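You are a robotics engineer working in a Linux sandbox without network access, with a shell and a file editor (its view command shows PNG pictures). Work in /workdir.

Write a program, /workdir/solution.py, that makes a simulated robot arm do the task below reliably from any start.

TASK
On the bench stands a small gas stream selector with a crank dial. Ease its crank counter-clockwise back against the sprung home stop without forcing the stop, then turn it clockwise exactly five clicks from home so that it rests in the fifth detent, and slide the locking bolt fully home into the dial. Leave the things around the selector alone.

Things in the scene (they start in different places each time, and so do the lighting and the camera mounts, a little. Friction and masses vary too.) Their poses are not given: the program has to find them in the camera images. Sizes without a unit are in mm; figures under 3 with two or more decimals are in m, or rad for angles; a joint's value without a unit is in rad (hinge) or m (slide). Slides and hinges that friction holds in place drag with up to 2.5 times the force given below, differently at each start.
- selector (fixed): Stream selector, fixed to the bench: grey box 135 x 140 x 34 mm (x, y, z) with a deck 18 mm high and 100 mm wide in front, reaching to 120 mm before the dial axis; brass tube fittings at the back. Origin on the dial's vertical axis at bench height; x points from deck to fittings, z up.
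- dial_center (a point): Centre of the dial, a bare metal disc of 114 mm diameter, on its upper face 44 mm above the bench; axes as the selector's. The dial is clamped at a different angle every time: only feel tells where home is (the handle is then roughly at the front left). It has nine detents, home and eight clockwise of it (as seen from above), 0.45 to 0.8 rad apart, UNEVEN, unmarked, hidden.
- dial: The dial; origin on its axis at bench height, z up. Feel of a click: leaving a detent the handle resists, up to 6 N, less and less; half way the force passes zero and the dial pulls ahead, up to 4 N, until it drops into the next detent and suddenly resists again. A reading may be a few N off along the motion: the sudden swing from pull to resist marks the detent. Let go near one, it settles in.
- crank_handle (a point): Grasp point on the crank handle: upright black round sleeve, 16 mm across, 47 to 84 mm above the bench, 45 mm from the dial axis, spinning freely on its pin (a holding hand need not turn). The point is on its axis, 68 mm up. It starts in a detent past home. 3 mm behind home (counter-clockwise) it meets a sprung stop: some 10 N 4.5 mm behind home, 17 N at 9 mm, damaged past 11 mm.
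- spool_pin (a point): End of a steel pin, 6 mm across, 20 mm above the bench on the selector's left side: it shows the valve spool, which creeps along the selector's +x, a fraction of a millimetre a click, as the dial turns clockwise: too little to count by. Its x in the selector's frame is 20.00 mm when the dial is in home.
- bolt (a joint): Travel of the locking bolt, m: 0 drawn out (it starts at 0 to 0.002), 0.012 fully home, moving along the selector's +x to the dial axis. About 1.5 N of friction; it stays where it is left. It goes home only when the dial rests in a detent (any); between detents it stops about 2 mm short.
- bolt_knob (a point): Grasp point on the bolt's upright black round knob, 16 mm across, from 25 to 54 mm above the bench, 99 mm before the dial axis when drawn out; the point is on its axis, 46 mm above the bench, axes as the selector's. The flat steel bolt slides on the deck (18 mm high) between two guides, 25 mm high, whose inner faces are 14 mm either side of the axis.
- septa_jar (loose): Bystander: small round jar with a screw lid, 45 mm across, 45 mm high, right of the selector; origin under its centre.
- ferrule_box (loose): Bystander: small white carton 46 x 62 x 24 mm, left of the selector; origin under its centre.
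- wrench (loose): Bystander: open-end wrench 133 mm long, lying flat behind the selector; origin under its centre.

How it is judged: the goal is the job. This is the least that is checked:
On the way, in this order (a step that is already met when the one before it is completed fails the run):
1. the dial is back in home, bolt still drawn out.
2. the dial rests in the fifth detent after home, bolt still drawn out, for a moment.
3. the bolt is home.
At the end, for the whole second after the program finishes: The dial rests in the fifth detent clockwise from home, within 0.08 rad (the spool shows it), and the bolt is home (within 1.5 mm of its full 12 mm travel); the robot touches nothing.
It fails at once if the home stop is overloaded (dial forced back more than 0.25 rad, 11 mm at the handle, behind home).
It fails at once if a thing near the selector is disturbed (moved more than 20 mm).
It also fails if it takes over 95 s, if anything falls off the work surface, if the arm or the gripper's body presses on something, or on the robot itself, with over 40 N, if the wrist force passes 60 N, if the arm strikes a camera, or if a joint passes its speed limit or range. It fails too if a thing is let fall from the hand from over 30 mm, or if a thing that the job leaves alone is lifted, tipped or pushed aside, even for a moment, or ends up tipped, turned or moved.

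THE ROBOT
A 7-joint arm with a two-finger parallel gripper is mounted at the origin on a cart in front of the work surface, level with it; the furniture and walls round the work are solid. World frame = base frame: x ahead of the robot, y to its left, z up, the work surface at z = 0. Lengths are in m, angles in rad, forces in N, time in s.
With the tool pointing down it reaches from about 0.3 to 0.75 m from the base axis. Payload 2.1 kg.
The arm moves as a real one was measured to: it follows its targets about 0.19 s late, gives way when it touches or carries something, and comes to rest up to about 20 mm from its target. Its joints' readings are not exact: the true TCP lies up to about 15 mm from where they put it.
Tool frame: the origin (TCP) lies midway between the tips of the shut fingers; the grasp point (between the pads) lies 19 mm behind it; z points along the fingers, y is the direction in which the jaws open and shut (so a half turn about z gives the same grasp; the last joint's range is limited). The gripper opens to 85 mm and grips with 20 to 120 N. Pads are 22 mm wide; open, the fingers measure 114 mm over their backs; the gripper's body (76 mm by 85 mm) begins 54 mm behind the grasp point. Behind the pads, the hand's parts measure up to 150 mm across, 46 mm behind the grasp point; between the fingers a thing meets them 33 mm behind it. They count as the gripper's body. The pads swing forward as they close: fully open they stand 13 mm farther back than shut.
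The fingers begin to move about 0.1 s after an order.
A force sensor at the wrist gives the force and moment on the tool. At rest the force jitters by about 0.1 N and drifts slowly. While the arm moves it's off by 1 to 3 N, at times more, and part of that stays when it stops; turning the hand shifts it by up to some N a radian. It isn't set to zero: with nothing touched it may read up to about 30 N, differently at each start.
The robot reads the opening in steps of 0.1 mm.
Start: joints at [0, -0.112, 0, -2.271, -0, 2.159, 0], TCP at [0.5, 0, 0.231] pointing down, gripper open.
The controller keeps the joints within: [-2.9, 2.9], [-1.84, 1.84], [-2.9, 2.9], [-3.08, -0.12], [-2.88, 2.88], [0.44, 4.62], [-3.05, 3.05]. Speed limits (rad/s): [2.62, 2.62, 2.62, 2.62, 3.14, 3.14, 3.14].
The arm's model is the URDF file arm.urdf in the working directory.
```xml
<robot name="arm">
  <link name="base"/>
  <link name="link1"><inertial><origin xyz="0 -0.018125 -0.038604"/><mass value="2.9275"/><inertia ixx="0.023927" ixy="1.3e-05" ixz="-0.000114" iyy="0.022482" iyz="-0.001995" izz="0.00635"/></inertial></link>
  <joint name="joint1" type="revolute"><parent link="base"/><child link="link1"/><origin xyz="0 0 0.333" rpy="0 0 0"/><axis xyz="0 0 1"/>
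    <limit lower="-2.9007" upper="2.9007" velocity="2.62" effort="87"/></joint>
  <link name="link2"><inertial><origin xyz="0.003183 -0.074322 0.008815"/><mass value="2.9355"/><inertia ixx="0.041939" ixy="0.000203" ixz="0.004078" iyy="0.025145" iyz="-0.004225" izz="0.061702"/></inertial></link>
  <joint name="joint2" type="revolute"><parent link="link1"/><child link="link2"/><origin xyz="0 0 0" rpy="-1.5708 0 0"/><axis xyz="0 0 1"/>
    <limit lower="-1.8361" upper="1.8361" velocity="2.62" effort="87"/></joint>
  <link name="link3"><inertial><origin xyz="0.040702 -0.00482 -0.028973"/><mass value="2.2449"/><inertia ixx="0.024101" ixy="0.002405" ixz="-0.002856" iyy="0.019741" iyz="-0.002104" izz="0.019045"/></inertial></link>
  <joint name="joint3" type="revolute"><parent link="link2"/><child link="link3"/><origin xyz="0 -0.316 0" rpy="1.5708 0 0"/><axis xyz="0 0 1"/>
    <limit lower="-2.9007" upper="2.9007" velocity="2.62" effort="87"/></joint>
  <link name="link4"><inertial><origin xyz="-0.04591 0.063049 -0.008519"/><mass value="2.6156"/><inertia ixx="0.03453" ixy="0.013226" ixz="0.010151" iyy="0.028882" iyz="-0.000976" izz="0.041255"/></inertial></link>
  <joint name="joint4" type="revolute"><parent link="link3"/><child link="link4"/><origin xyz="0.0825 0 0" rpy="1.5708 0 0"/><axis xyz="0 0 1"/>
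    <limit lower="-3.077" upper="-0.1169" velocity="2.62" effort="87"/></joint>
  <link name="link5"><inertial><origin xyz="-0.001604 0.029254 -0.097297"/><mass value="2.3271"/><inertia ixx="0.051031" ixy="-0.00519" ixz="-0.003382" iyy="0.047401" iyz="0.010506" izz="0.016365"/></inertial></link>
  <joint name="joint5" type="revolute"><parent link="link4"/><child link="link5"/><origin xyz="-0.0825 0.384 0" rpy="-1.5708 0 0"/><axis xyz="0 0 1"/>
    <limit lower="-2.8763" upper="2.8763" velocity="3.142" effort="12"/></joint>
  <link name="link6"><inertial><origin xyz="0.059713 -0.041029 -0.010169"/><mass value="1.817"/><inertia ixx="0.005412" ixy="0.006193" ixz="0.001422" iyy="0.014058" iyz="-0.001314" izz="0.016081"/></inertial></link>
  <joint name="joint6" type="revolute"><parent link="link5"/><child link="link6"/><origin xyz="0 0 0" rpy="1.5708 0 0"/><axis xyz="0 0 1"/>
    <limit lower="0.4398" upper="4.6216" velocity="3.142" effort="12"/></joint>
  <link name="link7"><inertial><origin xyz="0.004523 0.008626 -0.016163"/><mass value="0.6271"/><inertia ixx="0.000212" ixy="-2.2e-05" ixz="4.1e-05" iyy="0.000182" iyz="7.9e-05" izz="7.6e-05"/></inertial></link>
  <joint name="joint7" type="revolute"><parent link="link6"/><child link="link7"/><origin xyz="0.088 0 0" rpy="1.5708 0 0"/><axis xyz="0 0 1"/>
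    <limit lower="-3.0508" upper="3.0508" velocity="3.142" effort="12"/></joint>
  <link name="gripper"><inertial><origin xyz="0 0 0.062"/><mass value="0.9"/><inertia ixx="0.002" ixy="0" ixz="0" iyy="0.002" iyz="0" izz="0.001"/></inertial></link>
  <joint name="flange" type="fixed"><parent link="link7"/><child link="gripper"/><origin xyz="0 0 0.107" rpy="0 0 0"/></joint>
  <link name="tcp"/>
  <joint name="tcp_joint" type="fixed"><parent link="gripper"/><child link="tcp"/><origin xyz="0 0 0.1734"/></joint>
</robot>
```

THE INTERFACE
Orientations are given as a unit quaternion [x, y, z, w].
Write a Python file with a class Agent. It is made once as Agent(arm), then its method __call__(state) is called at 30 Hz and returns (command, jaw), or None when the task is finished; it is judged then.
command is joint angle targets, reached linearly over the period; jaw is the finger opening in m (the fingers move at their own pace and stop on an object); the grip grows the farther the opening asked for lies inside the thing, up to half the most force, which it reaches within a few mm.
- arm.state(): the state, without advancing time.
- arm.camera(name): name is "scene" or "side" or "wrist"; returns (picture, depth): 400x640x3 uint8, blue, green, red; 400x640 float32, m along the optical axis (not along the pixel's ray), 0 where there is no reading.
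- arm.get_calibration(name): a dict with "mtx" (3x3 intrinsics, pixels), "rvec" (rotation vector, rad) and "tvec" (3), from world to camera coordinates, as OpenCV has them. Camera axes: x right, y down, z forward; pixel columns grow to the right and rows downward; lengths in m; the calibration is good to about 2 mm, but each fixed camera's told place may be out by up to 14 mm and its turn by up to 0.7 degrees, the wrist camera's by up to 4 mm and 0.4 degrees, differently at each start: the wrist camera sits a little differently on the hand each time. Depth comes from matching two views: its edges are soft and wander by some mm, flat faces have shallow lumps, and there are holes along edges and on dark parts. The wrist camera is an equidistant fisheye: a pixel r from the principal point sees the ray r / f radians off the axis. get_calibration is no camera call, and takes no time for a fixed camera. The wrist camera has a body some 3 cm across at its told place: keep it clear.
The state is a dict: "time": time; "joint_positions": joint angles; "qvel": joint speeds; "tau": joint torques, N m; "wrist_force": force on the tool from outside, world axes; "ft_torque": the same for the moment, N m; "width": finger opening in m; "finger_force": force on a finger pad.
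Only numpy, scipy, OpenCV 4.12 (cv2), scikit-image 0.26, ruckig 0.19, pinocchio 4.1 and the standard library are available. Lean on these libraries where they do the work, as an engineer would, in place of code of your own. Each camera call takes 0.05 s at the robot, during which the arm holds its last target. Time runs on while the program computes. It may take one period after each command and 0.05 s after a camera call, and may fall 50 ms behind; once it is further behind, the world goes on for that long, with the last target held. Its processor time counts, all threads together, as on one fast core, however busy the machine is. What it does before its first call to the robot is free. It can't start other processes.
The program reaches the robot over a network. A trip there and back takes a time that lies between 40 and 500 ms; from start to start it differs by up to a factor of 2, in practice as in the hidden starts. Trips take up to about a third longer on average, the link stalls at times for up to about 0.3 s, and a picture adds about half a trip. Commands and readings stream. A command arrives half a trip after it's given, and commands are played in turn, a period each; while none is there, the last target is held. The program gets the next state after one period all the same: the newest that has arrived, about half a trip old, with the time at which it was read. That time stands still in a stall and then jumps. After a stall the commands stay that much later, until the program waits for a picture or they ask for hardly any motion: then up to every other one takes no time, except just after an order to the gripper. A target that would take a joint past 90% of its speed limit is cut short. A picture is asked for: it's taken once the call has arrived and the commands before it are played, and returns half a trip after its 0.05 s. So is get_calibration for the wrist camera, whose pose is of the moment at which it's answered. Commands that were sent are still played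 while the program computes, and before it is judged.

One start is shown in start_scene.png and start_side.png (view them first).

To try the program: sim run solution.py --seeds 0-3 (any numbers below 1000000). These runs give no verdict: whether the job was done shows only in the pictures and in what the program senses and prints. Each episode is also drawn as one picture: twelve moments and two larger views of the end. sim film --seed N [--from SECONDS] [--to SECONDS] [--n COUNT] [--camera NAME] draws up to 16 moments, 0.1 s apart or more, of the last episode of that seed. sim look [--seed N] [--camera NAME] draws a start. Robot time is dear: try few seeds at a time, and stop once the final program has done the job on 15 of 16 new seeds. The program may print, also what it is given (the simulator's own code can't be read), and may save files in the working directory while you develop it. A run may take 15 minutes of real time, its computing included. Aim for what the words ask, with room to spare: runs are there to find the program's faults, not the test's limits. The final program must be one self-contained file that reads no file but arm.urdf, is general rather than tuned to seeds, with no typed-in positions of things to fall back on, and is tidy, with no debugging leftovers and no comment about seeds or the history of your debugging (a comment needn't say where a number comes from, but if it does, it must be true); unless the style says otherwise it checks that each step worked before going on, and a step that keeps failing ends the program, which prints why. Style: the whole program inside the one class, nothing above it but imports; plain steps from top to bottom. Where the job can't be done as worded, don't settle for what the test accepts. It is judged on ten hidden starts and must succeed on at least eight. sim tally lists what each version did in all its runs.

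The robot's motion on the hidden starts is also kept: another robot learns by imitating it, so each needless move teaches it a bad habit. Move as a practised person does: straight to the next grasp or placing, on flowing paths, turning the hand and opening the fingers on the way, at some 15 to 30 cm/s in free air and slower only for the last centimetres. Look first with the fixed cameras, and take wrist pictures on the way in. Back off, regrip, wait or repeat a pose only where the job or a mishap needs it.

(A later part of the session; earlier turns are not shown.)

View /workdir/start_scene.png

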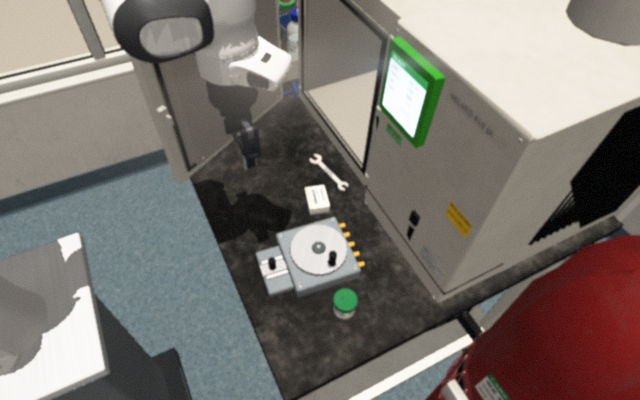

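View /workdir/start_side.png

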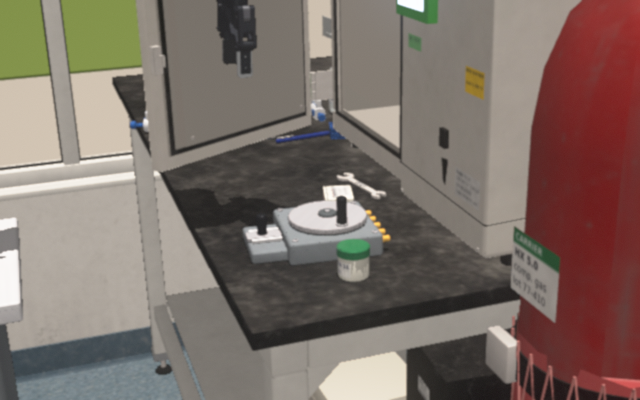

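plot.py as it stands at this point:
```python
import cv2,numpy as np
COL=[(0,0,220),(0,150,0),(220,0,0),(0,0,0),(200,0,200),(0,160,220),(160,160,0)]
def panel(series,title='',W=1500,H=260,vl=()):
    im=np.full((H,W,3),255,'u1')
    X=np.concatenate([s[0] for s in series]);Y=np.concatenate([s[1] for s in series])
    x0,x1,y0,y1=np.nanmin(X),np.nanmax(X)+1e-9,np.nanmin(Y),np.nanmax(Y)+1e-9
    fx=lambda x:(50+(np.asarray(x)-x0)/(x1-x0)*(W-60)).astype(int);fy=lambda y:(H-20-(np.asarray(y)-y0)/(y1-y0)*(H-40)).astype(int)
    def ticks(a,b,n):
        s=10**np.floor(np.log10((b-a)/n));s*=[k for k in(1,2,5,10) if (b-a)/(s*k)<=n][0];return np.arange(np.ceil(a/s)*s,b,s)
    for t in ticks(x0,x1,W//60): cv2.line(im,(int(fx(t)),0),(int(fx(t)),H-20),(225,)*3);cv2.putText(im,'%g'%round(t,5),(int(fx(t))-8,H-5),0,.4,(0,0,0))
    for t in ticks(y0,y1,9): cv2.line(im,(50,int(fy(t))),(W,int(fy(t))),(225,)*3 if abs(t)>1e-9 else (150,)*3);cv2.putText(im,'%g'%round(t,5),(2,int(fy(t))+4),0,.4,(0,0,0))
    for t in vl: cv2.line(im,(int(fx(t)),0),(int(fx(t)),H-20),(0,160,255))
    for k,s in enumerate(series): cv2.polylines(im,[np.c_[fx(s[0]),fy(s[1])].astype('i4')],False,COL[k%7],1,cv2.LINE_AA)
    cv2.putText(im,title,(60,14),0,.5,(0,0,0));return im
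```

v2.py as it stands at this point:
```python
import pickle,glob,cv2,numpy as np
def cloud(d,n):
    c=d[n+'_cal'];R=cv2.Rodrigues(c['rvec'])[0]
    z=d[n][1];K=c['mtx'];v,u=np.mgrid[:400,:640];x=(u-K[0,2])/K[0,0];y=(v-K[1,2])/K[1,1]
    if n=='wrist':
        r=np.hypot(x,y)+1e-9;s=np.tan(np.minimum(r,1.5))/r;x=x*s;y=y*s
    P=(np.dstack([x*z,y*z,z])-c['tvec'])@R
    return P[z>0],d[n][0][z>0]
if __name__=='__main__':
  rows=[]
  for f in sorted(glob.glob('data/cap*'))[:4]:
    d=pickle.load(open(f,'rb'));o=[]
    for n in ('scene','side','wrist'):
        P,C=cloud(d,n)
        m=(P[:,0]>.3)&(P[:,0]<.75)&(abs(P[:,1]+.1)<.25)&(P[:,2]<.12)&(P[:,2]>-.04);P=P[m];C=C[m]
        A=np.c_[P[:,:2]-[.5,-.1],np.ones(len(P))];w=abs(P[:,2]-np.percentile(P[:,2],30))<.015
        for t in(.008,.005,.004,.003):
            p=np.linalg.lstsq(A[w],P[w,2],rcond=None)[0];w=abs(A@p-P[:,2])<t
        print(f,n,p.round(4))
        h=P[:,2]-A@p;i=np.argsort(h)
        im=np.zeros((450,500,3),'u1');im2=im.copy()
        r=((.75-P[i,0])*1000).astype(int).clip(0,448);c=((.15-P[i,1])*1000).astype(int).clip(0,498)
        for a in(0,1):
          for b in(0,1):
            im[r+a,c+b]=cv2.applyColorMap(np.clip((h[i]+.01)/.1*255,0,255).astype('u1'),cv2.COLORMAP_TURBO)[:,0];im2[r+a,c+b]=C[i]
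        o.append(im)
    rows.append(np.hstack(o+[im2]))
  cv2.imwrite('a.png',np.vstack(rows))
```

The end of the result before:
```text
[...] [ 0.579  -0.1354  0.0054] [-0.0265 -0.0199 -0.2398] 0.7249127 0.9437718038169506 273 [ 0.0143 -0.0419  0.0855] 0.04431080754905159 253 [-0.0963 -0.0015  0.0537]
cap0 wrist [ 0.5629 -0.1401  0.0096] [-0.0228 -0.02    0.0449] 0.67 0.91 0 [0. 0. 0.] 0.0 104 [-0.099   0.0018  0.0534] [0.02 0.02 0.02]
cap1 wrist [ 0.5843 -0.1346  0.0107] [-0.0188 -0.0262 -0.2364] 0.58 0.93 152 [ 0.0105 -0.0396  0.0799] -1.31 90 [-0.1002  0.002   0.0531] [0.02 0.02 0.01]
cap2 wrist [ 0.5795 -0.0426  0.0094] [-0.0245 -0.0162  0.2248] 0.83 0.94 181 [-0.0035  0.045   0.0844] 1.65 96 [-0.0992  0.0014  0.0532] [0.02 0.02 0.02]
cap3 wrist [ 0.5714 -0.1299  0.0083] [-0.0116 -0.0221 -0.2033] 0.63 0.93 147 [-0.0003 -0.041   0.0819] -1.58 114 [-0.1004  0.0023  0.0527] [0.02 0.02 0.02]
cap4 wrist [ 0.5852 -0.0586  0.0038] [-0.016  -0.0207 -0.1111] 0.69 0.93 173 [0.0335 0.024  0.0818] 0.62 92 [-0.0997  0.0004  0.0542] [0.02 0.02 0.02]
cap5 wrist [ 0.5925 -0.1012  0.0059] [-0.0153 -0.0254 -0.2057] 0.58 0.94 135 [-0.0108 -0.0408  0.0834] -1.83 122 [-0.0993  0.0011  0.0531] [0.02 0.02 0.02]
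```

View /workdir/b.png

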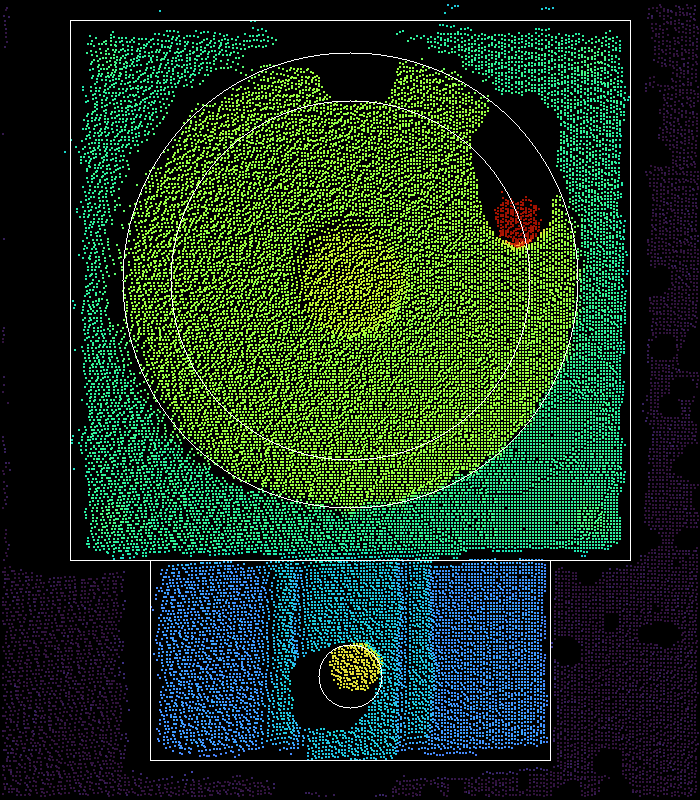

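```bash
cd /workdir; cat > solution.py <<'E'
import cv2
import numpy as np
import pinocchio as pin
from scipy.interpolate import BPoly
from scipy.optimize import least_squares
from scipy.spatial.transform import Rotation
from scipy.special import expit


class Agent:
    """Homes the selector's crank, turns it five clicks by feel and slides the bolt in.

    The steps are generators that yield one command per period. Positions are those of the
    fingertips in the selector's frame, unless they are called world positions.
    """

    PERIOD = 1 / 30
    CLICKS = 5
    CRANK = 0.045               # handle's distance from the dial axis
    HANDLE_Z = 0.056            # fingertip heights: on the handle,
    KNOB_Z = 0.033              # on the bolt knob,
    VIEW_Z = 0.135              # for the close wrist picture
    OPEN, SHUT = 0.045, 0.010   # jaw orders round the 16 mm handle and knob
    STOP_FORCE = 9.5            # more than a click resists, less than the home stop bears

    # The arm's springs and joint friction, fitted to a free-air motion.
    JOINT_SPRING = np.diag([40.0, 30, 50, 25, 35, 25, 10])
    FLANGE_SPRING = np.diag([400.0, 400, 400, 15, 15, 15])
    FRICTION = np.array([0.72, 1.15, 0.72, 0.96, 0.70, 0.84, 0.46])

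    class Failed(Exception):
        """A step did not work and cannot be put right."""

    def __init__(self, arm):
        self.arm = arm
        self.model = pin.buildModelFromUrdf("arm.urdf")
        self.data = self.model.createData()
        self.tcp = self.model.getFrameId("tcp")
        self.flange = self.model.getFrameId("gripper")
        self.sliding = np.zeros(7)
        self.trim = np.zeros(3)
        self.forces = []
        self.steps = self.job()

    def __call__(self, state):
        self.state = state
        self.forces.append(np.array(state["wrist_force"]))
        try:
            return next(self.steps, None)
        except self.Failed as why:
            print("Gave up:", why)
            return None

    # ------------------------------------------------------------------ the job

    def job(self):
        self.q = np.array(self.state["joint_positions"])
        self.jaw = self.state["width"]
        self.find_selector()
        yield from self.grasp_handle()
        yield from self.turn_to_stop()
        yield from self.count_clicks()
        yield from self.grasp_knob()
        yield from self.push_bolt()
        yield from self.withdraw()

    def find_selector(self):
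        for name in ("scene", "side", "scene", "side"):
            points = self.fixed_points(name)
            self.selector, share = self.fit_selector(points, self.search_selector(points))
            handle = self.find_handle(points, 0.058)
            if share > 0.6 and handle is not None:
                break
        else:
            raise self.Failed("the fixed cameras do not show the selector and its handle")
        self.angle = np.arctan2(handle[1], handle[0])
        self.calibrate_wrist()
        points = self.wrist_points(self.first_view)
        frame, share = self.fit_selector(points, self.search_selector(points))
        if share > 0.8 and np.linalg.norm(frame.translation - self.selector.translation) < 0.06:
            self.selector = frame

    def grasp_handle(self):
        above = self.on_crank(self.angle, self.VIEW_Z)
        yield from self.move([above + [0, 0, 0.03], above], 0.22, self.OPEN)
        yield from self.hold(0.1)
        points = self.wrist_points(self.wrist_view())
        self.selector, share = self.fit_selector(points, self.selector)
        handle = self.find_handle(points, 0.078)
        self.angle = np.arctan2(handle[1], handle[0])
        self.knob = self.find_knob(points)
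        print('share', share, 'handle', handle, self.angle, 'knob', self.knob, 'err', self.tip() - above)
        grasp = self.on_crank(self.angle, self.HANDLE_Z)
        yield from self.move([grasp + [0, 0, 0.05], grasp], 0.10, self.OPEN)
        yield from self.hold(0.3)
        print('err', self.tip() - grasp)
        yield from self.grip()
        print('err', self.tip() - grasp, self.state['width'], self.force())

    def turn_to_stop(self):
        self.goal_angle = self.angle
        for _ in range(600):
            yield self.crank(0.6)
            if self.resistance(1) > self.STOP_FORCE:
                break
        print('stop', self.angle, self.state['time'])

    def count_clicks(self):
        stop = self.angle
        self.goal_angle = self.angle + 0.15
        low, high, pulling, clicks = 0, -99, False, []
        for _ in range(600):
            yield self.crank(-0.6)
            r = self.resistance(-1)
            if stop - self.angle < 0.25:
                high = r
                continue
            if not pulling:
                high = max(high, r)
                if r < high - 3.5:
                    pulling, low = True, r
            else:
                low = min(low, r)
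                if r > low + 3.5:
                    pulling, high = False, r
                    clicks.append(self.angle)
                    if len(clicks) == self.CLICKS:
                        break
        print('clicks', stop - np.array(clicks), self.state['time'])
        self.goal_angle = self.angle
        for _ in range(10):
            yield self.crank(0)

    def grasp_knob(self):
        yield from self.release()
        grasp = np.array([*self.knob[:2], self.KNOB_Z])
        yield from self.move([self.tip() + [-0.02, 0, 0.06], grasp + [0, 0, 0.08], grasp + [0, 0, 0.04], grasp], 0.14, self.OPEN)
        yield from self.hold(0.3)
        print('err', self.tip() - grasp)
        yield from self.grip()
        print('err', self.tip() - grasp, self.state['width'], self.force())

    def push_bolt(self):
        start, goal = self.tip(), self.goal()
        for _ in range(60):
            goal[0] += 0.02 * self.PERIOD
            yield self.command(self.hand_at(goal))
            if -self.force()[0] > 9:
                break
        print('bolt', self.tip() - start, self.force(), self.tip())
        yield from self.move([self.tip() + [0.002, 0, 0]], 0.05, self.SHUT)

    def withdraw(self):
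        yield from self.release()
        yield from self.move([self.goal() + [0, 0, 0.07]], 0.12, self.OPEN)
        yield from self.hold(0.2)

    # ------------------------------------------------------------------ hand and crank

    def grip(self):
        self.zero = np.mean(self.forces[-4:], axis=0)
        self.jaw = self.SHUT
        for _ in range(45):
            yield self.command(self.pose)
            if self.state["finger_force"] > 10:
                break

    def release(self):
        self.jaw = self.OPEN
        for _ in range(45):
            yield self.command(self.pose)
            if self.state["width"] > 0.03:
                break

    def on_crank(self, angle, height):
        return np.array([self.CRANK * np.cos(angle), self.CRANK * np.sin(angle), height])

    def tangent(self):
        return np.array([-np.sin(self.angle), np.cos(self.angle), 0])

    def crank(self, rate):
        x, y, _ = self.tip()
        self.angle += (np.arctan2(y, x) - self.angle + np.pi) % (2 * np.pi) - np.pi
        self.goal_angle = np.clip(self.goal_angle + rate * self.PERIOD, self.angle - 0.6, self.angle + 0.6)
        lead = self.CRANK * (self.goal_angle - self.angle)
        return self.command(self.hand_at(self.on_crank(self.angle, self.HANDLE_Z) + lead * self.tangent()))

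    def resistance(self, sense):
        return -sense * self.force() @ self.tangent()

    def force(self):
        return (np.mean(self.forces[-3:], axis=0) - self.zero) @ self.selector.rotation

    # ------------------------------------------------------------------ arm motion

    def tip(self):
        return self.selector.actInv(self.fk(self.state["joint_positions"]).translation)

    def goal(self):
        return self.selector.actInv(self.fk(self.q).translation)

    def hand_at(self, position):
        return self.selector * pin.SE3(np.diag([1.0, -1, -1]), np.asarray(position))

    def move(self, via, speed, jaw):
        """Eases along the Bezier curve from the present goal through control points to the last one."""
        start = self.fk(self.q).rotation
        turn = pin.log3(start.T @ self.hand_at(via[-1]).rotation)
        path = BPoly(np.array([self.goal(), *via])[:, None], [0, 1])(np.linspace(0, 1, 100))
        along = np.r_[0, np.cumsum(np.linalg.norm(np.diff(path, axis=0), axis=1))]
        count = int(np.ceil((along[-1] / speed + 0.25) / self.PERIOD))
        self.jaw = jaw
        for t in np.arange(1, count + 1) / count:
            s = t * t * (3 - 2 * t)
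            pose = self.hand_at([np.interp(s * along[-1], along, axis) for axis in path.T])
            pose.rotation = start @ pin.exp3(s * turn)
            yield self.command(pose)

    def hold(self, seconds):
        for _ in range(round(seconds / self.PERIOD)):
            yield self.command(self.pose)

    def command(self, pose):
        """Joint targets for a world pose, set ahead by what each joint's friction holds back."""
        q = self.ik(pose)
        self.sliding = np.clip(self.sliding + (q - self.q) / 0.003, -1, 1)
        self.q, self.pose = q, pose
        J = pin.computeFrameJacobian(self.model, self.data, q, self.flange, pin.LOCAL_WORLD_ALIGNED)
        spring = self.JOINT_SPRING + J.T @ self.FLANGE_SPRING @ J
        return q + np.linalg.solve(spring, 0.85 * self.FRICTION * self.sliding), self.jaw

    def fk(self, q):
        pin.framesForwardKinematics(self.model, self.data, np.asarray(q))
        return self.data.oMf[self.tcp].copy()

    def ik(self, pose):
        q = self.q.copy()
        for _ in range(3):
            now = self.fk(q)
            error = np.r_[pose.translation - now.translation, pin.log3(pose.rotation @ now.rotation.T)]
            J = pin.computeFrameJacobian(self.model, self.data, q, self.tcp, pin.LOCAL_WORLD_ALIGNED)
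            q += np.linalg.lstsq(J, error, rcond=None)[0]
        return q

    # ------------------------------------------------------------------ cameras

    def fixed_points(self, name):
        calibration = self.arm.get_calibration(name)
        depth = self.arm.camera(name)[1]
        v, u = np.nonzero(depth)
        rays = np.c_[u, v, np.ones(len(u))] @ np.linalg.inv(calibration["mtx"]).T
        return self.near_bench(self.into(self.extrinsics(calibration), rays * depth[v, u, None]))

    def wrist_view(self):
        """Points in the wrist camera's frame, less the smear at depth edges, and the hand's pose."""
        depth = self.arm.camera("wrist")[1]
        hand = self.fk(self.arm.state()["joint_positions"])
        step = cv2.morphologyEx(cv2.medianBlur(depth, 3), cv2.MORPH_GRADIENT, np.ones((3, 3)))
        v, u = np.nonzero((step < 0.03 * depth) & (depth < 0.6))
        rays = np.c_[u, v, np.ones(len(u))] @ np.linalg.inv(self.wrist_matrix).T
        off_axis = np.hypot(rays[:, :1], rays[:, 1:2]).clip(1e-6, 1.5)
        rays[:, :2] *= np.tan(off_axis) / off_axis
        return rays * depth[v, u, None], hand

    def wrist_points(self, view):
        points, hand = view
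        return self.near_bench(self.into(self.mount * hand.inverse(), points))

    def calibrate_wrist(self):
        """Corrects the camera's told place on the hand by where it sees the finger pads."""
        calibration = self.arm.get_calibration("wrist")
        self.wrist_matrix = calibration["mtx"]
        self.first_view = points, hand = self.wrist_view()
        self.mount = self.extrinsics(calibration) * hand
        x, y, z = self.into(self.mount, points).T
        half = self.state["width"] / 2
        pads = (abs(z + 0.035) < 0.01) & (abs(x) < 0.02) & (abs(abs(y) - half) < 0.012)
        faces = [y[pads & (abs(x) < 0.005) & (side * y > 0)] for side in (-1, 1)]
        if min(map(len, faces)) < 30:
            return
        dy = (np.median(faces[0]) + np.median(faces[1])) / 2
        edges = x[pads & (abs(abs(y - dy) - half - 0.004) < 0.002) & (x < -0.004)]
        dx = np.median(edges) + 0.011 if len(edges) > 30 else 0.0
        print('mount', dx, dy, len(edges), list(map(len, faces)))
        self.mount = self.mount * self.planar(dx, dy, 0)

    @staticmethod
    def extrinsics(calibration):
        return pin.SE3(cv2.Rodrigues(calibration["rvec"])[0], np.ravel(calibration["tvec"]))

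    @staticmethod
    def into(frame, points):
        return (points - frame.translation) @ frame.rotation

    @staticmethod
    def planar(x, y, yaw):
        return pin.SE3(pin.rpy.rpyToMatrix(0, 0, yaw), np.array([x, y, 0.0]))

    @staticmethod
    def near_bench(points):
        x, y, z = points.T
        return points[(x > 0) & (abs(np.hypot(x, y) - 0.55) < 0.25) & (z > -0.04) & (z < 0.12)]

    # ------------------------------------------------------------------ finding the selector

    @staticmethod
    def relief(x, y, blur):
        """Height of the selector's box, deck and dial over a point of its frame."""
        box = expit(np.minimum(np.minimum(x + 0.070, 0.065 - x), 0.070 - abs(y)) / blur)
        deck = expit(np.minimum(np.minimum(x + 0.120, -x), 0.050 - abs(y)) / blur)
        dial = expit((0.057 - np.hypot(x, y)) / blur)
        return 0.034 * box + 0.018 * deck * (1 - box) + 0.010 * dial

    def bench_frame(self, points):
        points = points[::7]
        counts, edges = np.histogram(points[:, 2], np.arange(-0.03, 0.031, 0.005))
        plane = np.array([0, 0, edges[counts.argmax()] + 0.0025])
        design = np.c_[points[:, :2], np.ones(len(points))]
        for band in (0.012, 0.008, 0.005, 0.004, 0.003):
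            on = abs(design @ plane - points[:, 2]) < band
            plane = np.linalg.lstsq(design[on], points[on, 2], rcond=None)[0]
        tilt = Rotation.align_vectors([[-plane[0], -plane[1], 1]], [[0, 0, 1]])[0]
        return pin.SE3(tilt.as_matrix(), np.array([0, 0, plane[2]]))

    def search_selector(self, points):
        """The rough frame at which the relief best matches a height map of the whole bench."""
        cell, half = 0.005, 28
        bench = self.bench_frame(points)
        points = self.into(bench, points)
        corner = points[:, :2].min(axis=0) - half * cell
        cells = np.round((points[:, :2] - corner) / cell).astype(int)
        heights = np.zeros(cells.max(axis=0) + half + 1, np.float32)
        np.maximum.at(heights, tuple(cells.T), points[:, 2])
        x, y = np.mgrid[-half:half + 1, -half:half + 1] * cell
        matches = []
        for yaw in np.arange(-1.5, 1.51, 0.15):
            c, s = np.cos(yaw), np.sin(yaw)
            shape = self.relief(c * x + s * y, c * y - s * x, 0.002).astype(np.float32)
            cost = cv2.matchTemplate(heights, shape, cv2.TM_SQDIFF)
            at = np.array(np.unravel_index(cost.argmin(), cost.shape))
            matches.append((cost.min(), *(corner + (at + half) * cell), yaw))
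        return bench * self.planar(*min(matches)[1:])

    def fit_selector(self, points, guess):
        """The selector's frame near a guess, and the share of its points that agree with it."""
        bench = self.bench_frame(points)
        rough = bench.actInv(guess)
        frame = bench * self.planar(*rough.translation[:2], pin.rpy.matrixToRpy(rough.rotation)[2])
        local = self.into(frame, points)
        local = local[(abs(local[:, 0] + 0.04) < 0.1) & (abs(local[:, 1]) < 0.09) & (local[:, 2] < 0.05)]
        if np.sum(local[:, 2] > 0.028) < 300:
            return frame, 0.0
        local = local[::1 + len(local) // 4000]

        def misfit(shift, blur):
            x, y, z = self.into(self.planar(*shift), local).T
            return self.relief(x, y, blur) - z

        shift = np.zeros(3)
        for blur, scale in ((0.004, 0.008), (0.0012, 0.003)):
            fit = least_squares(misfit, shift, args=(blur,), loss="soft_l1", f_scale=scale,
                                x_scale=[1, 1, 10], xtol=1e-3, ftol=1e-4, max_nfev=15)
            shift = fit.x
        return frame * self.planar(*shift), np.mean(abs(fit.fun) < 0.005)

    def find_handle(self, points, lowest):
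        local = self.into(self.selector, points)
        ring = abs(np.hypot(local[:, 0], local[:, 1]) - self.CRANK) < 0.016
        top = local[ring & (local[:, 2] > lowest) & (local[:, 2] < 0.092)]
        return np.median(top, axis=0) if len(top) >= 10 else None

    def find_knob(self, points):
        local = self.into(self.selector, points)
        near = np.hypot(local[:, 0] + 0.096, local[:, 1]) < 0.02
        top = local[near & (abs(local[:, 2] - 0.055) < 0.005)]
        return np.median(top, axis=0) if len(top) >= 10 else None
E
cat > wrap_tail.py <<'E'


Core = Agent
class Agent(Core):
    def __init__(s, arm):
        np.set_printoptions(precision=4, suppress=True)
        Core.__init__(s, arm); s.log=[]; s.views=[]
    def wrist_view(s):
        v=Core.wrist_view(s); s.views.append((v[0],v[1].homogeneous)); return v
    def __call__(s, st):
        try: out=Core.__call__(s, st)
        except Exception:
            import traceback; print(traceback.format_exc()); out=None
        if out is not None:
            g=s.steps.gi_yieldfrom
            s.log.append((g.__name__ if g else '', np.r_[st['time'], s.tip(), s.goal(), (st['wrist_force']-getattr(s,'zero',st['wrist_force']))@s.selector.rotation, s.angle, getattr(s,'goal_angle',s.angle), st['width'], st['finger_force'], st['joint_positions'], out[0], st['ft_torque']]))
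        else:
            import pickle,os,time
            n='logs/%d_%d.pkl'%(time.time(),os.getpid()); print('LOG',n)
            pickle.dump(dict(ph=[a for a,b in s.log],L=np.array([b for a,b in s.log]),sel=s.selector.homogeneous,mount=s.mount.homogeneous,views=[(a.astype('f4'),b) for a,b in s.views]),open(n,'wb'))
        return out
E
cat > pl.py <<'E'
from plot import *;import pickle,sys
d=pickle.load(open(sys.argv[1],'rb'));L=d['L'];ph=np.array(d['ph']);t=L[:,0];a=L[:,10]
vl=t[1:][ph[1:]!=ph[:-1]]
ft=-L[:,7]*np.sin(a)+L[:,8]*np.cos(a);fr=L[:,7]*np.cos(a)+L[:,8]*np.sin(a)
A=ph=='turn_to_stop';B=ph=='count_clicks';C=A|B;S=lambda X:[(t,x) for x in X.T]
cv2.imwrite('a.png',np.vstack([panel([(a[A],ft[A]),(a[B],ft[B])],'ft vs angle',H=340),panel([(t[C],ft[C]),(t[C],fr[C]),(t[C],L[C,9])],'ft fr fz',vl=vl),panel([(t[C],a[C]),(t[C],L[C,11])],'angle',vl=vl),panel([(a[m],np.hypot(L[m,1],L[m,2])*1e3-45) for m in(A,B)]+[(a[m],L[m,3]*1e3-56) for m in(A,B)],'radius,z',H=200),panel(S((L[:,1:4]-L[:,4:7]).clip(-.02,.02)*1e3),'err',vl=vl),panel(S(L[:,7:10]),'F',vl=vl),panel([(t,L[:,12]*1e3),(t,L[:,13])],'width,grip',vl=vl,H=160)]))
E
mkdir -p logs; cat solution.py wrap_tail.py > dev.py; sim run dev.py --seeds 0; python pl.py $(ls -t logs/*|head -1)
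```

View /workdir/a.png

```text
seed 0: ran (25.36 s, 0.06 s of it while the program computed)
  peaks (forces smoothed over 0.04 s; joint_speed as a share of its limit): {'wrist_N': 15.96, 'joint_speed': 0.25}
  printed:
    mount 0.002157693304118174 -0.0020814577318103503 353 [247, 182]
    share 0.9448101265822785 handle [ 0.0143 -0.042   0.0856] -1.2431525969217034 knob [-0.0973 -0.0005  0.0538] err [-0.0032  0.0013  0.0145]
    err [-0.0023 -0.0001 -0.0069]
    err [-0.0012  0.0052 -0.0065] 0.014706 [-0.3289  2.5446  3.6829]
    stop 2.41263694287886 10.9167
    clicks [0.6438 1.1242 1.8034 2.3978 3.1043] 16.875
    err [-0.0025  0.0004 -0.0034]
    err [-0.0011  0.0087 -0.0015] 0.014592 [ 0.777   0.0367 -1.2188]
    bolt [ 0.0111 -0.0013  0.0003] [-9.1415  2.6632 -2.2801] [-0.0873  0.0069  0.0319]
    LOG logs/1799213756_1223.pkl
seed 0 drawn, picture: /workdir/pics/film_8_0.png
1 run
```

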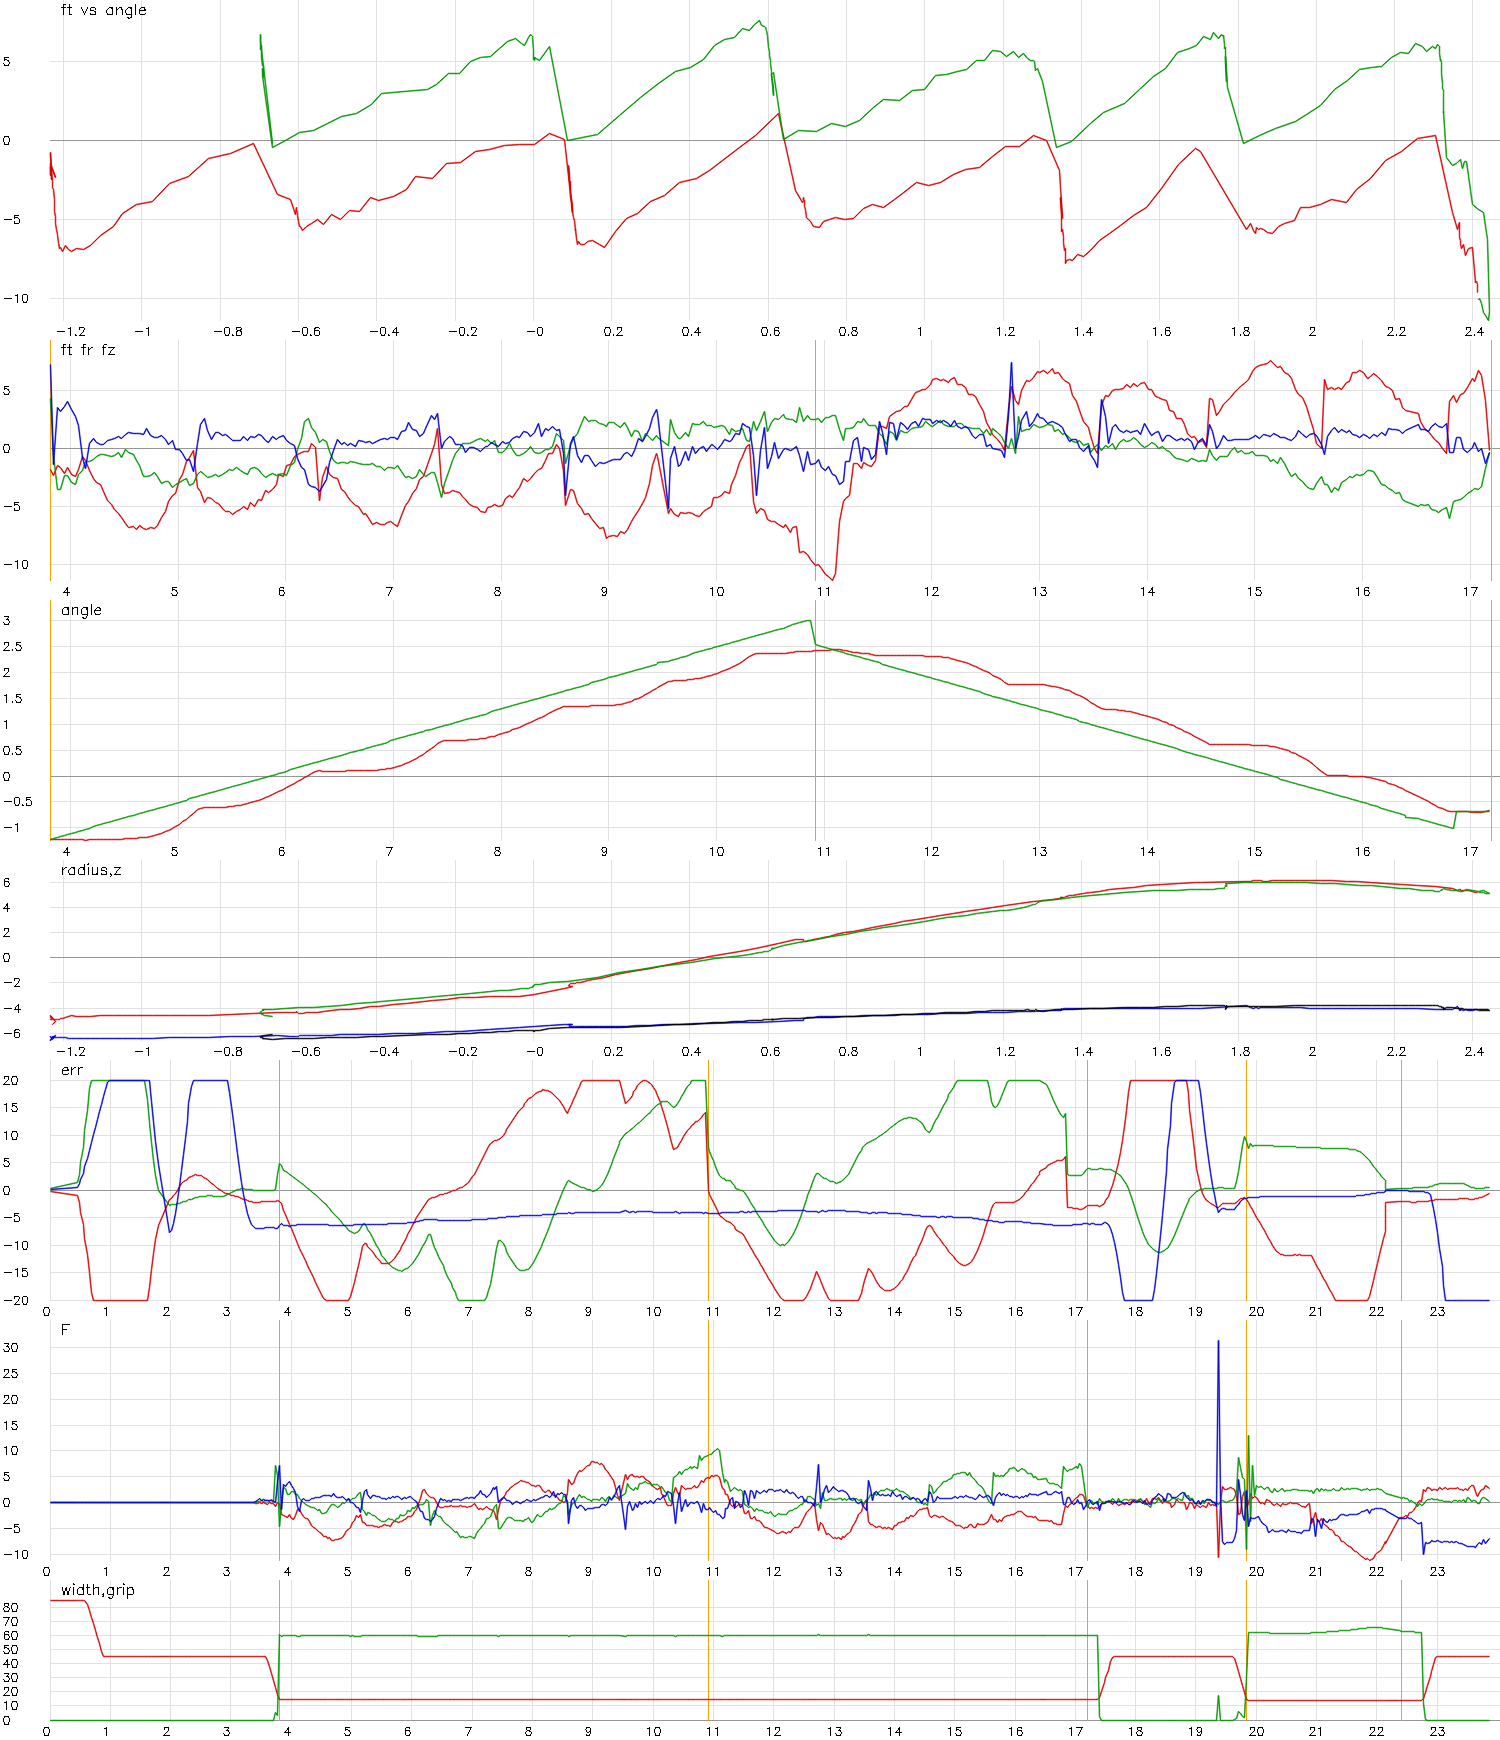

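View /workdir/pics/film_8_0.png

```bash
cd /workdir; sim film --seed 0 --from 18.8 --to 20.3 --n 12 --camera wrist; cat > t3.py <<'E'
import pickle,sys,numpy as np,pinocchio as pin
from solution import Agent
np.set_printoptions(precision=4,suppress=True,linewidth=170)
d=pickle.load(open(sys.argv[1],'rb'));a=Agent(None);a.mount=pin.SE3(d['mount']);sel=pin.SE3(d['sel'])
for P,H in d['views']:
    H=pin.SE3(H);W=a.wrist_points((P.astype(float),H));F,s=a.fit_selector(W,a.search_selector(W))
    r=pin.rpy.matrixToRpy(F.rotation);print('hand',H.translation,pin.rpy.matrixToRpy(H.rotation),'sel',F.translation,r,s,'tcp in sel',F.actInv(H.translation))
    print('   level origin',H.translation-pin.rpy.rpyToMatrix(0,0,r[2])@F.actInv(H.translation))
L=d['L'];ph=np.array(d['ph'])
for i in np.nonzero((L[:,0]>19.1)&(L[:,0]<20.1))[0]:
    print(L[i,:10],L[i,12:14],pin.log3(sel.rotation.T@a.fk(L[i,14:21]).rotation@np.diag([1,-1,-1.])))
E
python t3.py $(ls -t logs/*|head -1)
```

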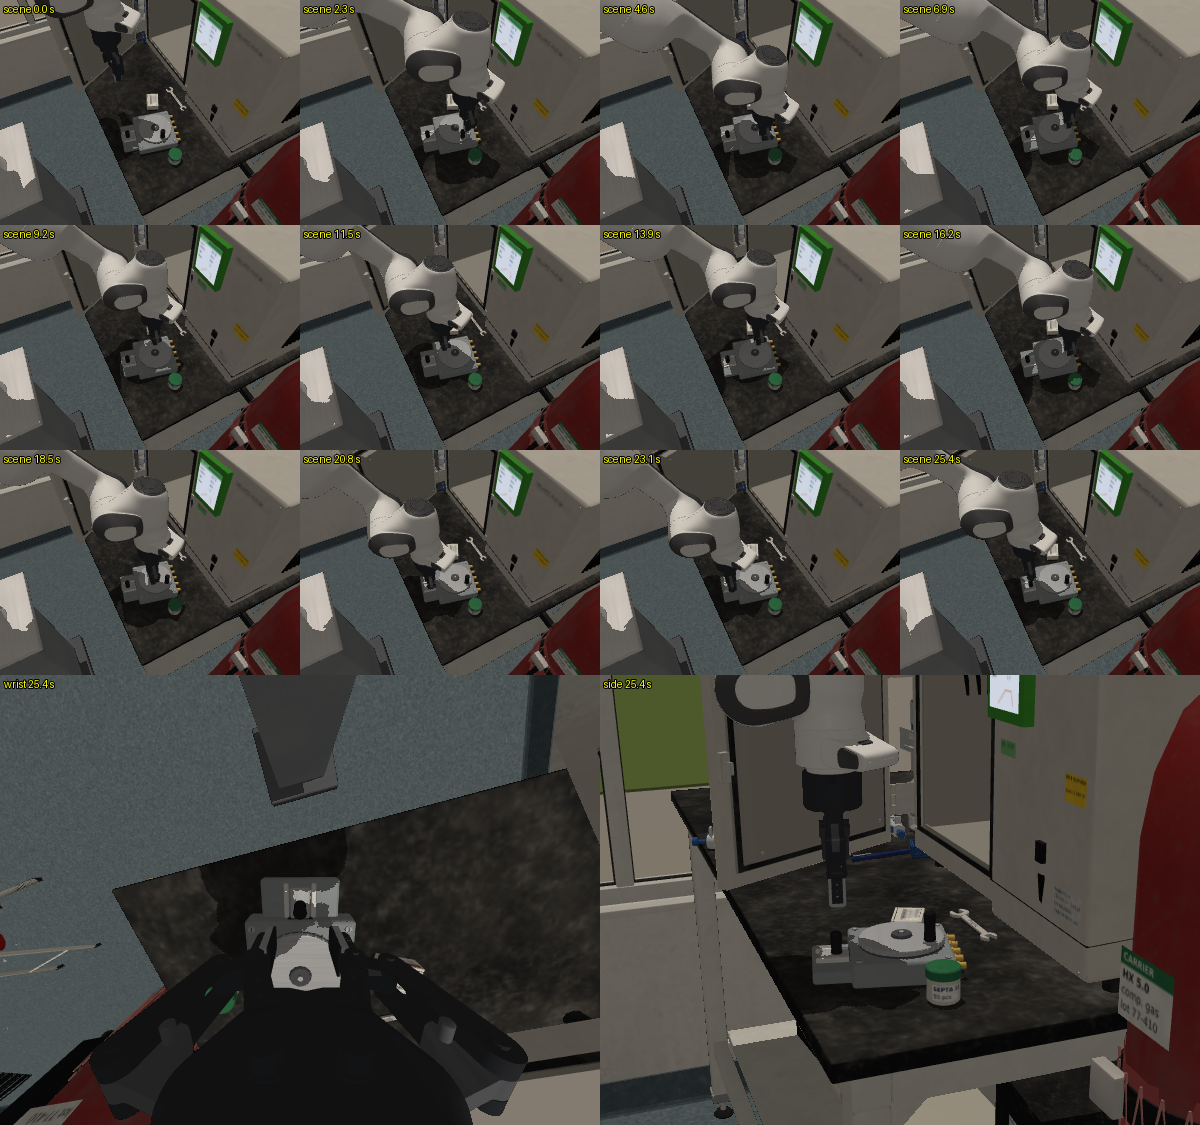

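```text
picture: /workdir/pics/part_0_0.png
hand [0.5001 0.     0.2307] [-3.1416  0.0012  0.    ] sel [ 0.5823 -0.1367  0.0107] [-0.0189 -0.0261 -0.2386] 0.9283582089552239 tcp in sel [-0.1064  0.1092  0.2249]
   level origin [ 0.5777 -0.1312  0.0057]
hand [ 0.5823 -0.1804  0.1395] [ 3.1199 -0.0205 -0.2343] sel [ 0.5777 -0.1383  0.0002] [-0.0273 -0.0178 -0.2432] 0.9429362880886426 tcp in sel [ 0.017  -0.0436  0.1379]
   level origin [ 0.5762 -0.1341  0.0017]
[19.1083 -0.0979 -0.0004  0.0476 -0.0973 -0.0005  0.033  -0.6575 -0.0649  0.4309] [0.045 0.   ] [-0.0013  0.0019  0.0047]
[19.1417 -0.0987 -0.0004  0.0444 -0.0973 -0.0005  0.033  -0.7697 -0.2573  0.2814] [0.045 0.   ] [-0.0015  0.002   0.0042]
[19.175  -0.0992 -0.0003  0.0414 -0.0973 -0.0005  0.033  -0.888   0.6184  0.52  ] [0.045 0.   ] [-0.0018  0.0022  0.0037]
[19.2083 -0.0994 -0.0003  0.0387 -0.0973 -0.0005  0.033  -0.0226  0.3529  0.6587] [0.045 0.   ] [-0.0021  0.0025  0.0031]
[19.2417 -0.0996 -0.0002  0.0361 -0.0973 -0.0005  0.033  -0.6714  0.3757  0.5042] [0.045 0.   ] [-0.0023  0.0026  0.0026]
[19.275  -0.0999 -0.0002  0.0338 -0.0973 -0.0005  0.033  -0.3956  0.1462 -0.0014] [0.045 0.   ] [-0.0026  0.0028  0.0022]
[19.3    -0.1001 -0.0002  0.0323 -0.0973 -0.0005  0.033  -0.6572  0.0776  0.038 ] [0.045 0.   ] [-0.0028  0.0031  0.0019]
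[19.3417 -0.1004 -0.0002  0.0301 -0.0973 -0.0005  0.033  -0.1573  0.0571 -0.7852] [0.045 0.   ] [-0.0032  0.0038  0.0016]
[ 19.375   -0.1004  -0.0001   0.029   -0.0973  -0.0005   0.033  -10.6073  -0.4148  31.4813] [ 0.045  17.6275] [-0.0032  0.0036  0.0015]
[19.4083 -0.1001 -0.0001  0.0294 -0.0973 -0.0005  0.033   0.0168  0.1892  1.1431] [0.045 0.   ] [-0.0027  0.0024  0.0027]
[19.4333 -0.0998 -0.0001  0.0296 -0.0973 -0.0005  0.033   3.0458  0.3146 -7.5385] [0.045 0.   ] [-0.0027  0.0017  0.0024]
[19.475  -0.0998 -0.0002  0.0296 -0.0973 -0.0005  0.033   2.4553  0.1078 -8.1037] [0.045 0.   ] [-0.0027  0.0018  0.0022]
[19.5083 -0.0998 -0.0003  0.0295 -0.0973 -0.0005  0.033   2.578   0.038  -7.7609] [0.045 0.   ] [-0.0027  0.0018  0.0021]
[19.5333 -0.0998 -0.0003  0.0295 -0.0973 -0.0005  0.033   2.7595  0.2381 -7.7392] [0.045 0.   ] [-0.0027  0.0018  0.0021]
[19.575  -0.0998 -0.0003  0.0295 -0.0973 -0.0005  0.033   2.9086  0.4253 -7.6791] [0.045 0.   ] [-0.0027  0.0019  0.0021]
[19.6083 -0.0998 -0.0003  0.0295 -0.0973 -0.0005  0.033   2.7439  0.449  -7.8317] [0.045 0.   ] [-0.0027  0.0019  0.0021]
[19.6417 -0.0998 -0.0003  0.0295 -0.0973 -0.0005  0.033   2.4838  0.9443 -6.9345] [0.0435 0.4107] [-0.0027  0.0019  0.002 ]
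[19.675  -0.0995  0.001   0.03   -0.0973 -0.0005  0.033   1.4163  1.9367 -5.4489] [0.0392 0.9793] [-0.0007  0.0009  0.0019]
[19.7083 -0.0991  0.0028  0.0304 -0.0973 -0.0005  0.033  -2.3357  8.6465  4.4309] [0.0343 6.1378] [ 0.0011 -0.0001  0.003 ]
[19.7417 -0.0989  0.0052  0.0309 -0.0973 -0.0005  0.033  -2.1183  6.6936  1.5908] [0.0293 4.4471] [ 0.0033 -0.001   0.0048]
[19.775  -0.0988  0.0075  0.0312 -0.0973 -0.0005  0.033   1.0952  4.8533 -2.3841] [0.0243 2.4314] [ 0.0052 -0.0016  0.0071]
[19.8083 -0.0985  0.0092  0.0315 -0.0973 -0.0005  0.033   2.1536  4.4317 -3.5544] [0.0193 2.0145] [ 0.0065 -0.0021  0.0091]
[19.8417 -0.0984  0.0082  0.0315 -0.0966 -0.0005  0.033  -0.9179 -9.1749  2.282 ] [ 0.0146 30.493 ] [ 0.0055 -0.0024  0.0088]
[19.875  -0.0981  0.007   0.0317 -0.0959 -0.0005  0.033  -0.2003 12.9301 -4.626 ] [ 0.0139 61.9622] [ 0.0071 -0.0028  0.0049]
[19.9083 -0.0982  0.0079  0.0317 -0.0953 -0.0005  0.033   1.7824 -3.7815 -2.9168] [ 0.0139 62.261 ] [ 0.0085 -0.0027  0.0057]
[19.9417 -0.0982  0.0073  0.0317 -0.0946 -0.0005  0.033   0.7354  7.2229 -3.0334] [ 0.0139 62.0393] [ 0.0085 -0.0027  0.0048]
[19.975  -0.0982  0.0075  0.0317 -0.0939 -0.0005  0.033   1.2188  1.2962 -3.0877] [ 0.0139 62.0892] [ 0.0086 -0.0027  0.0053]
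[20.0083 -0.0982  0.0075  0.0317 -0.0933 -0.0005  0.033   0.9678  3.3196 -2.9844] [ 0.0139 62.1321] [ 0.0086 -0.0027  0.0052]
[20.0417 -0.0981  0.0075  0.0317 -0.0926 -0.0005  0.033   0.2855  2.8872 -2.7942] [ 0.0139 62.0852] [ 0.0086 -0.0028  0.0052]
[20.075  -0.0981  0.0075  0.0317 -0.0919 -0.0005  0.033  -0.2671  2.9992 -3.4902] [ 0.0139 62.0525] [ 0.0086 -0.0029  0.0052]
```

```bash
cd /workdir; cat > t4.py <<'E'
from v2 import *
o=[]
for f in sorted(glob.glob('data/cap*'))[:3]:
    d=pickle.load(open(f,'rb'));P,C=map(np.vstack,zip(cloud(d,'scene'),cloud(d,'side')))
    for z0 in (.05,.15,.2,.25,.3,.35,.4,.45):
        print(f[5:9],z0,[np.percentile(np.r_[P[(P[:,0]>.63)&(abs(P[:,2]-z0-.025)<.025)&(abs(P[:,1]-y)<.04),0],9],3).round(3).item() for y in(-.24,-.16,-.08,0,.08,.16)])
E
python t4.py
```

```text
cap0 0.05 [0.73, 0.73, 0.728, 0.75, 0.754, 0.752]
cap0 0.15 [0.725, 0.729, 0.728, 0.747, 0.788, 0.85]
cap0 0.2 [0.73, 0.728, 0.727, 0.748, 9.0, 0.659]
cap0 0.25 [0.728, 0.728, 0.726, 0.743, 0.828, 0.638]
cap0 0.3 [0.729, 0.711, 0.711, 0.74, 9.0, 9.0]
cap0 0.35 [0.729, 0.71, 0.709, 0.747, 0.752, 9.0]
cap0 0.4 [0.727, 0.71, 0.709, 0.747, 0.755, 9.0]
cap0 0.45 [0.733, 0.734, 0.732, 9.0, 9.0, 9.0]
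cap1 0.05 [0.725, 0.726, 0.725, 0.741, 0.747, 0.748]
cap1 0.15 [0.722, 0.725, 0.726, 0.747, 0.804, 0.878]
cap1 0.2 [0.726, 0.726, 0.727, 0.744, 0.778, 0.812]
cap1 0.25 [0.726, 0.726, 0.726, 0.744, 0.775, 0.762]
cap1 0.3 [0.727, 0.71, 0.709, 0.747, 0.666, 9.0]
cap1 0.35 [0.727, 0.709, 0.708, 0.745, 1.046, 9.0]
cap1 0.4 [0.725, 0.709, 0.709, 0.747, 9.0, 9.0]
cap1 0.45 [0.73, 0.714, 0.712, 9.0, 9.0, 9.0]
cap2 0.05 [0.733, 0.735, 0.737, 0.756, 0.76, 0.76]
cap2 0.15 [0.731, 0.735, 0.733, 0.752, 0.795, 9.0]
cap2 0.2 [0.734, 0.735, 0.736, 0.753, 9.0, 0.665]
cap2 0.25 [0.736, 0.734, 0.733, 0.751, 0.787, 0.644]
cap2 0.3 [0.736, 0.718, 0.718, 0.751, 0.803, 0.699]
cap2 0.35 [0.736, 0.717, 0.717, 0.752, 0.763, 9.0]
cap2 0.4 [0.735, 0.717, 0.717, 0.755, 9.0, 9.0]
cap2 0.45 [0.741, 0.74, 0.739, 9.0, 9.0, 9.0]
```

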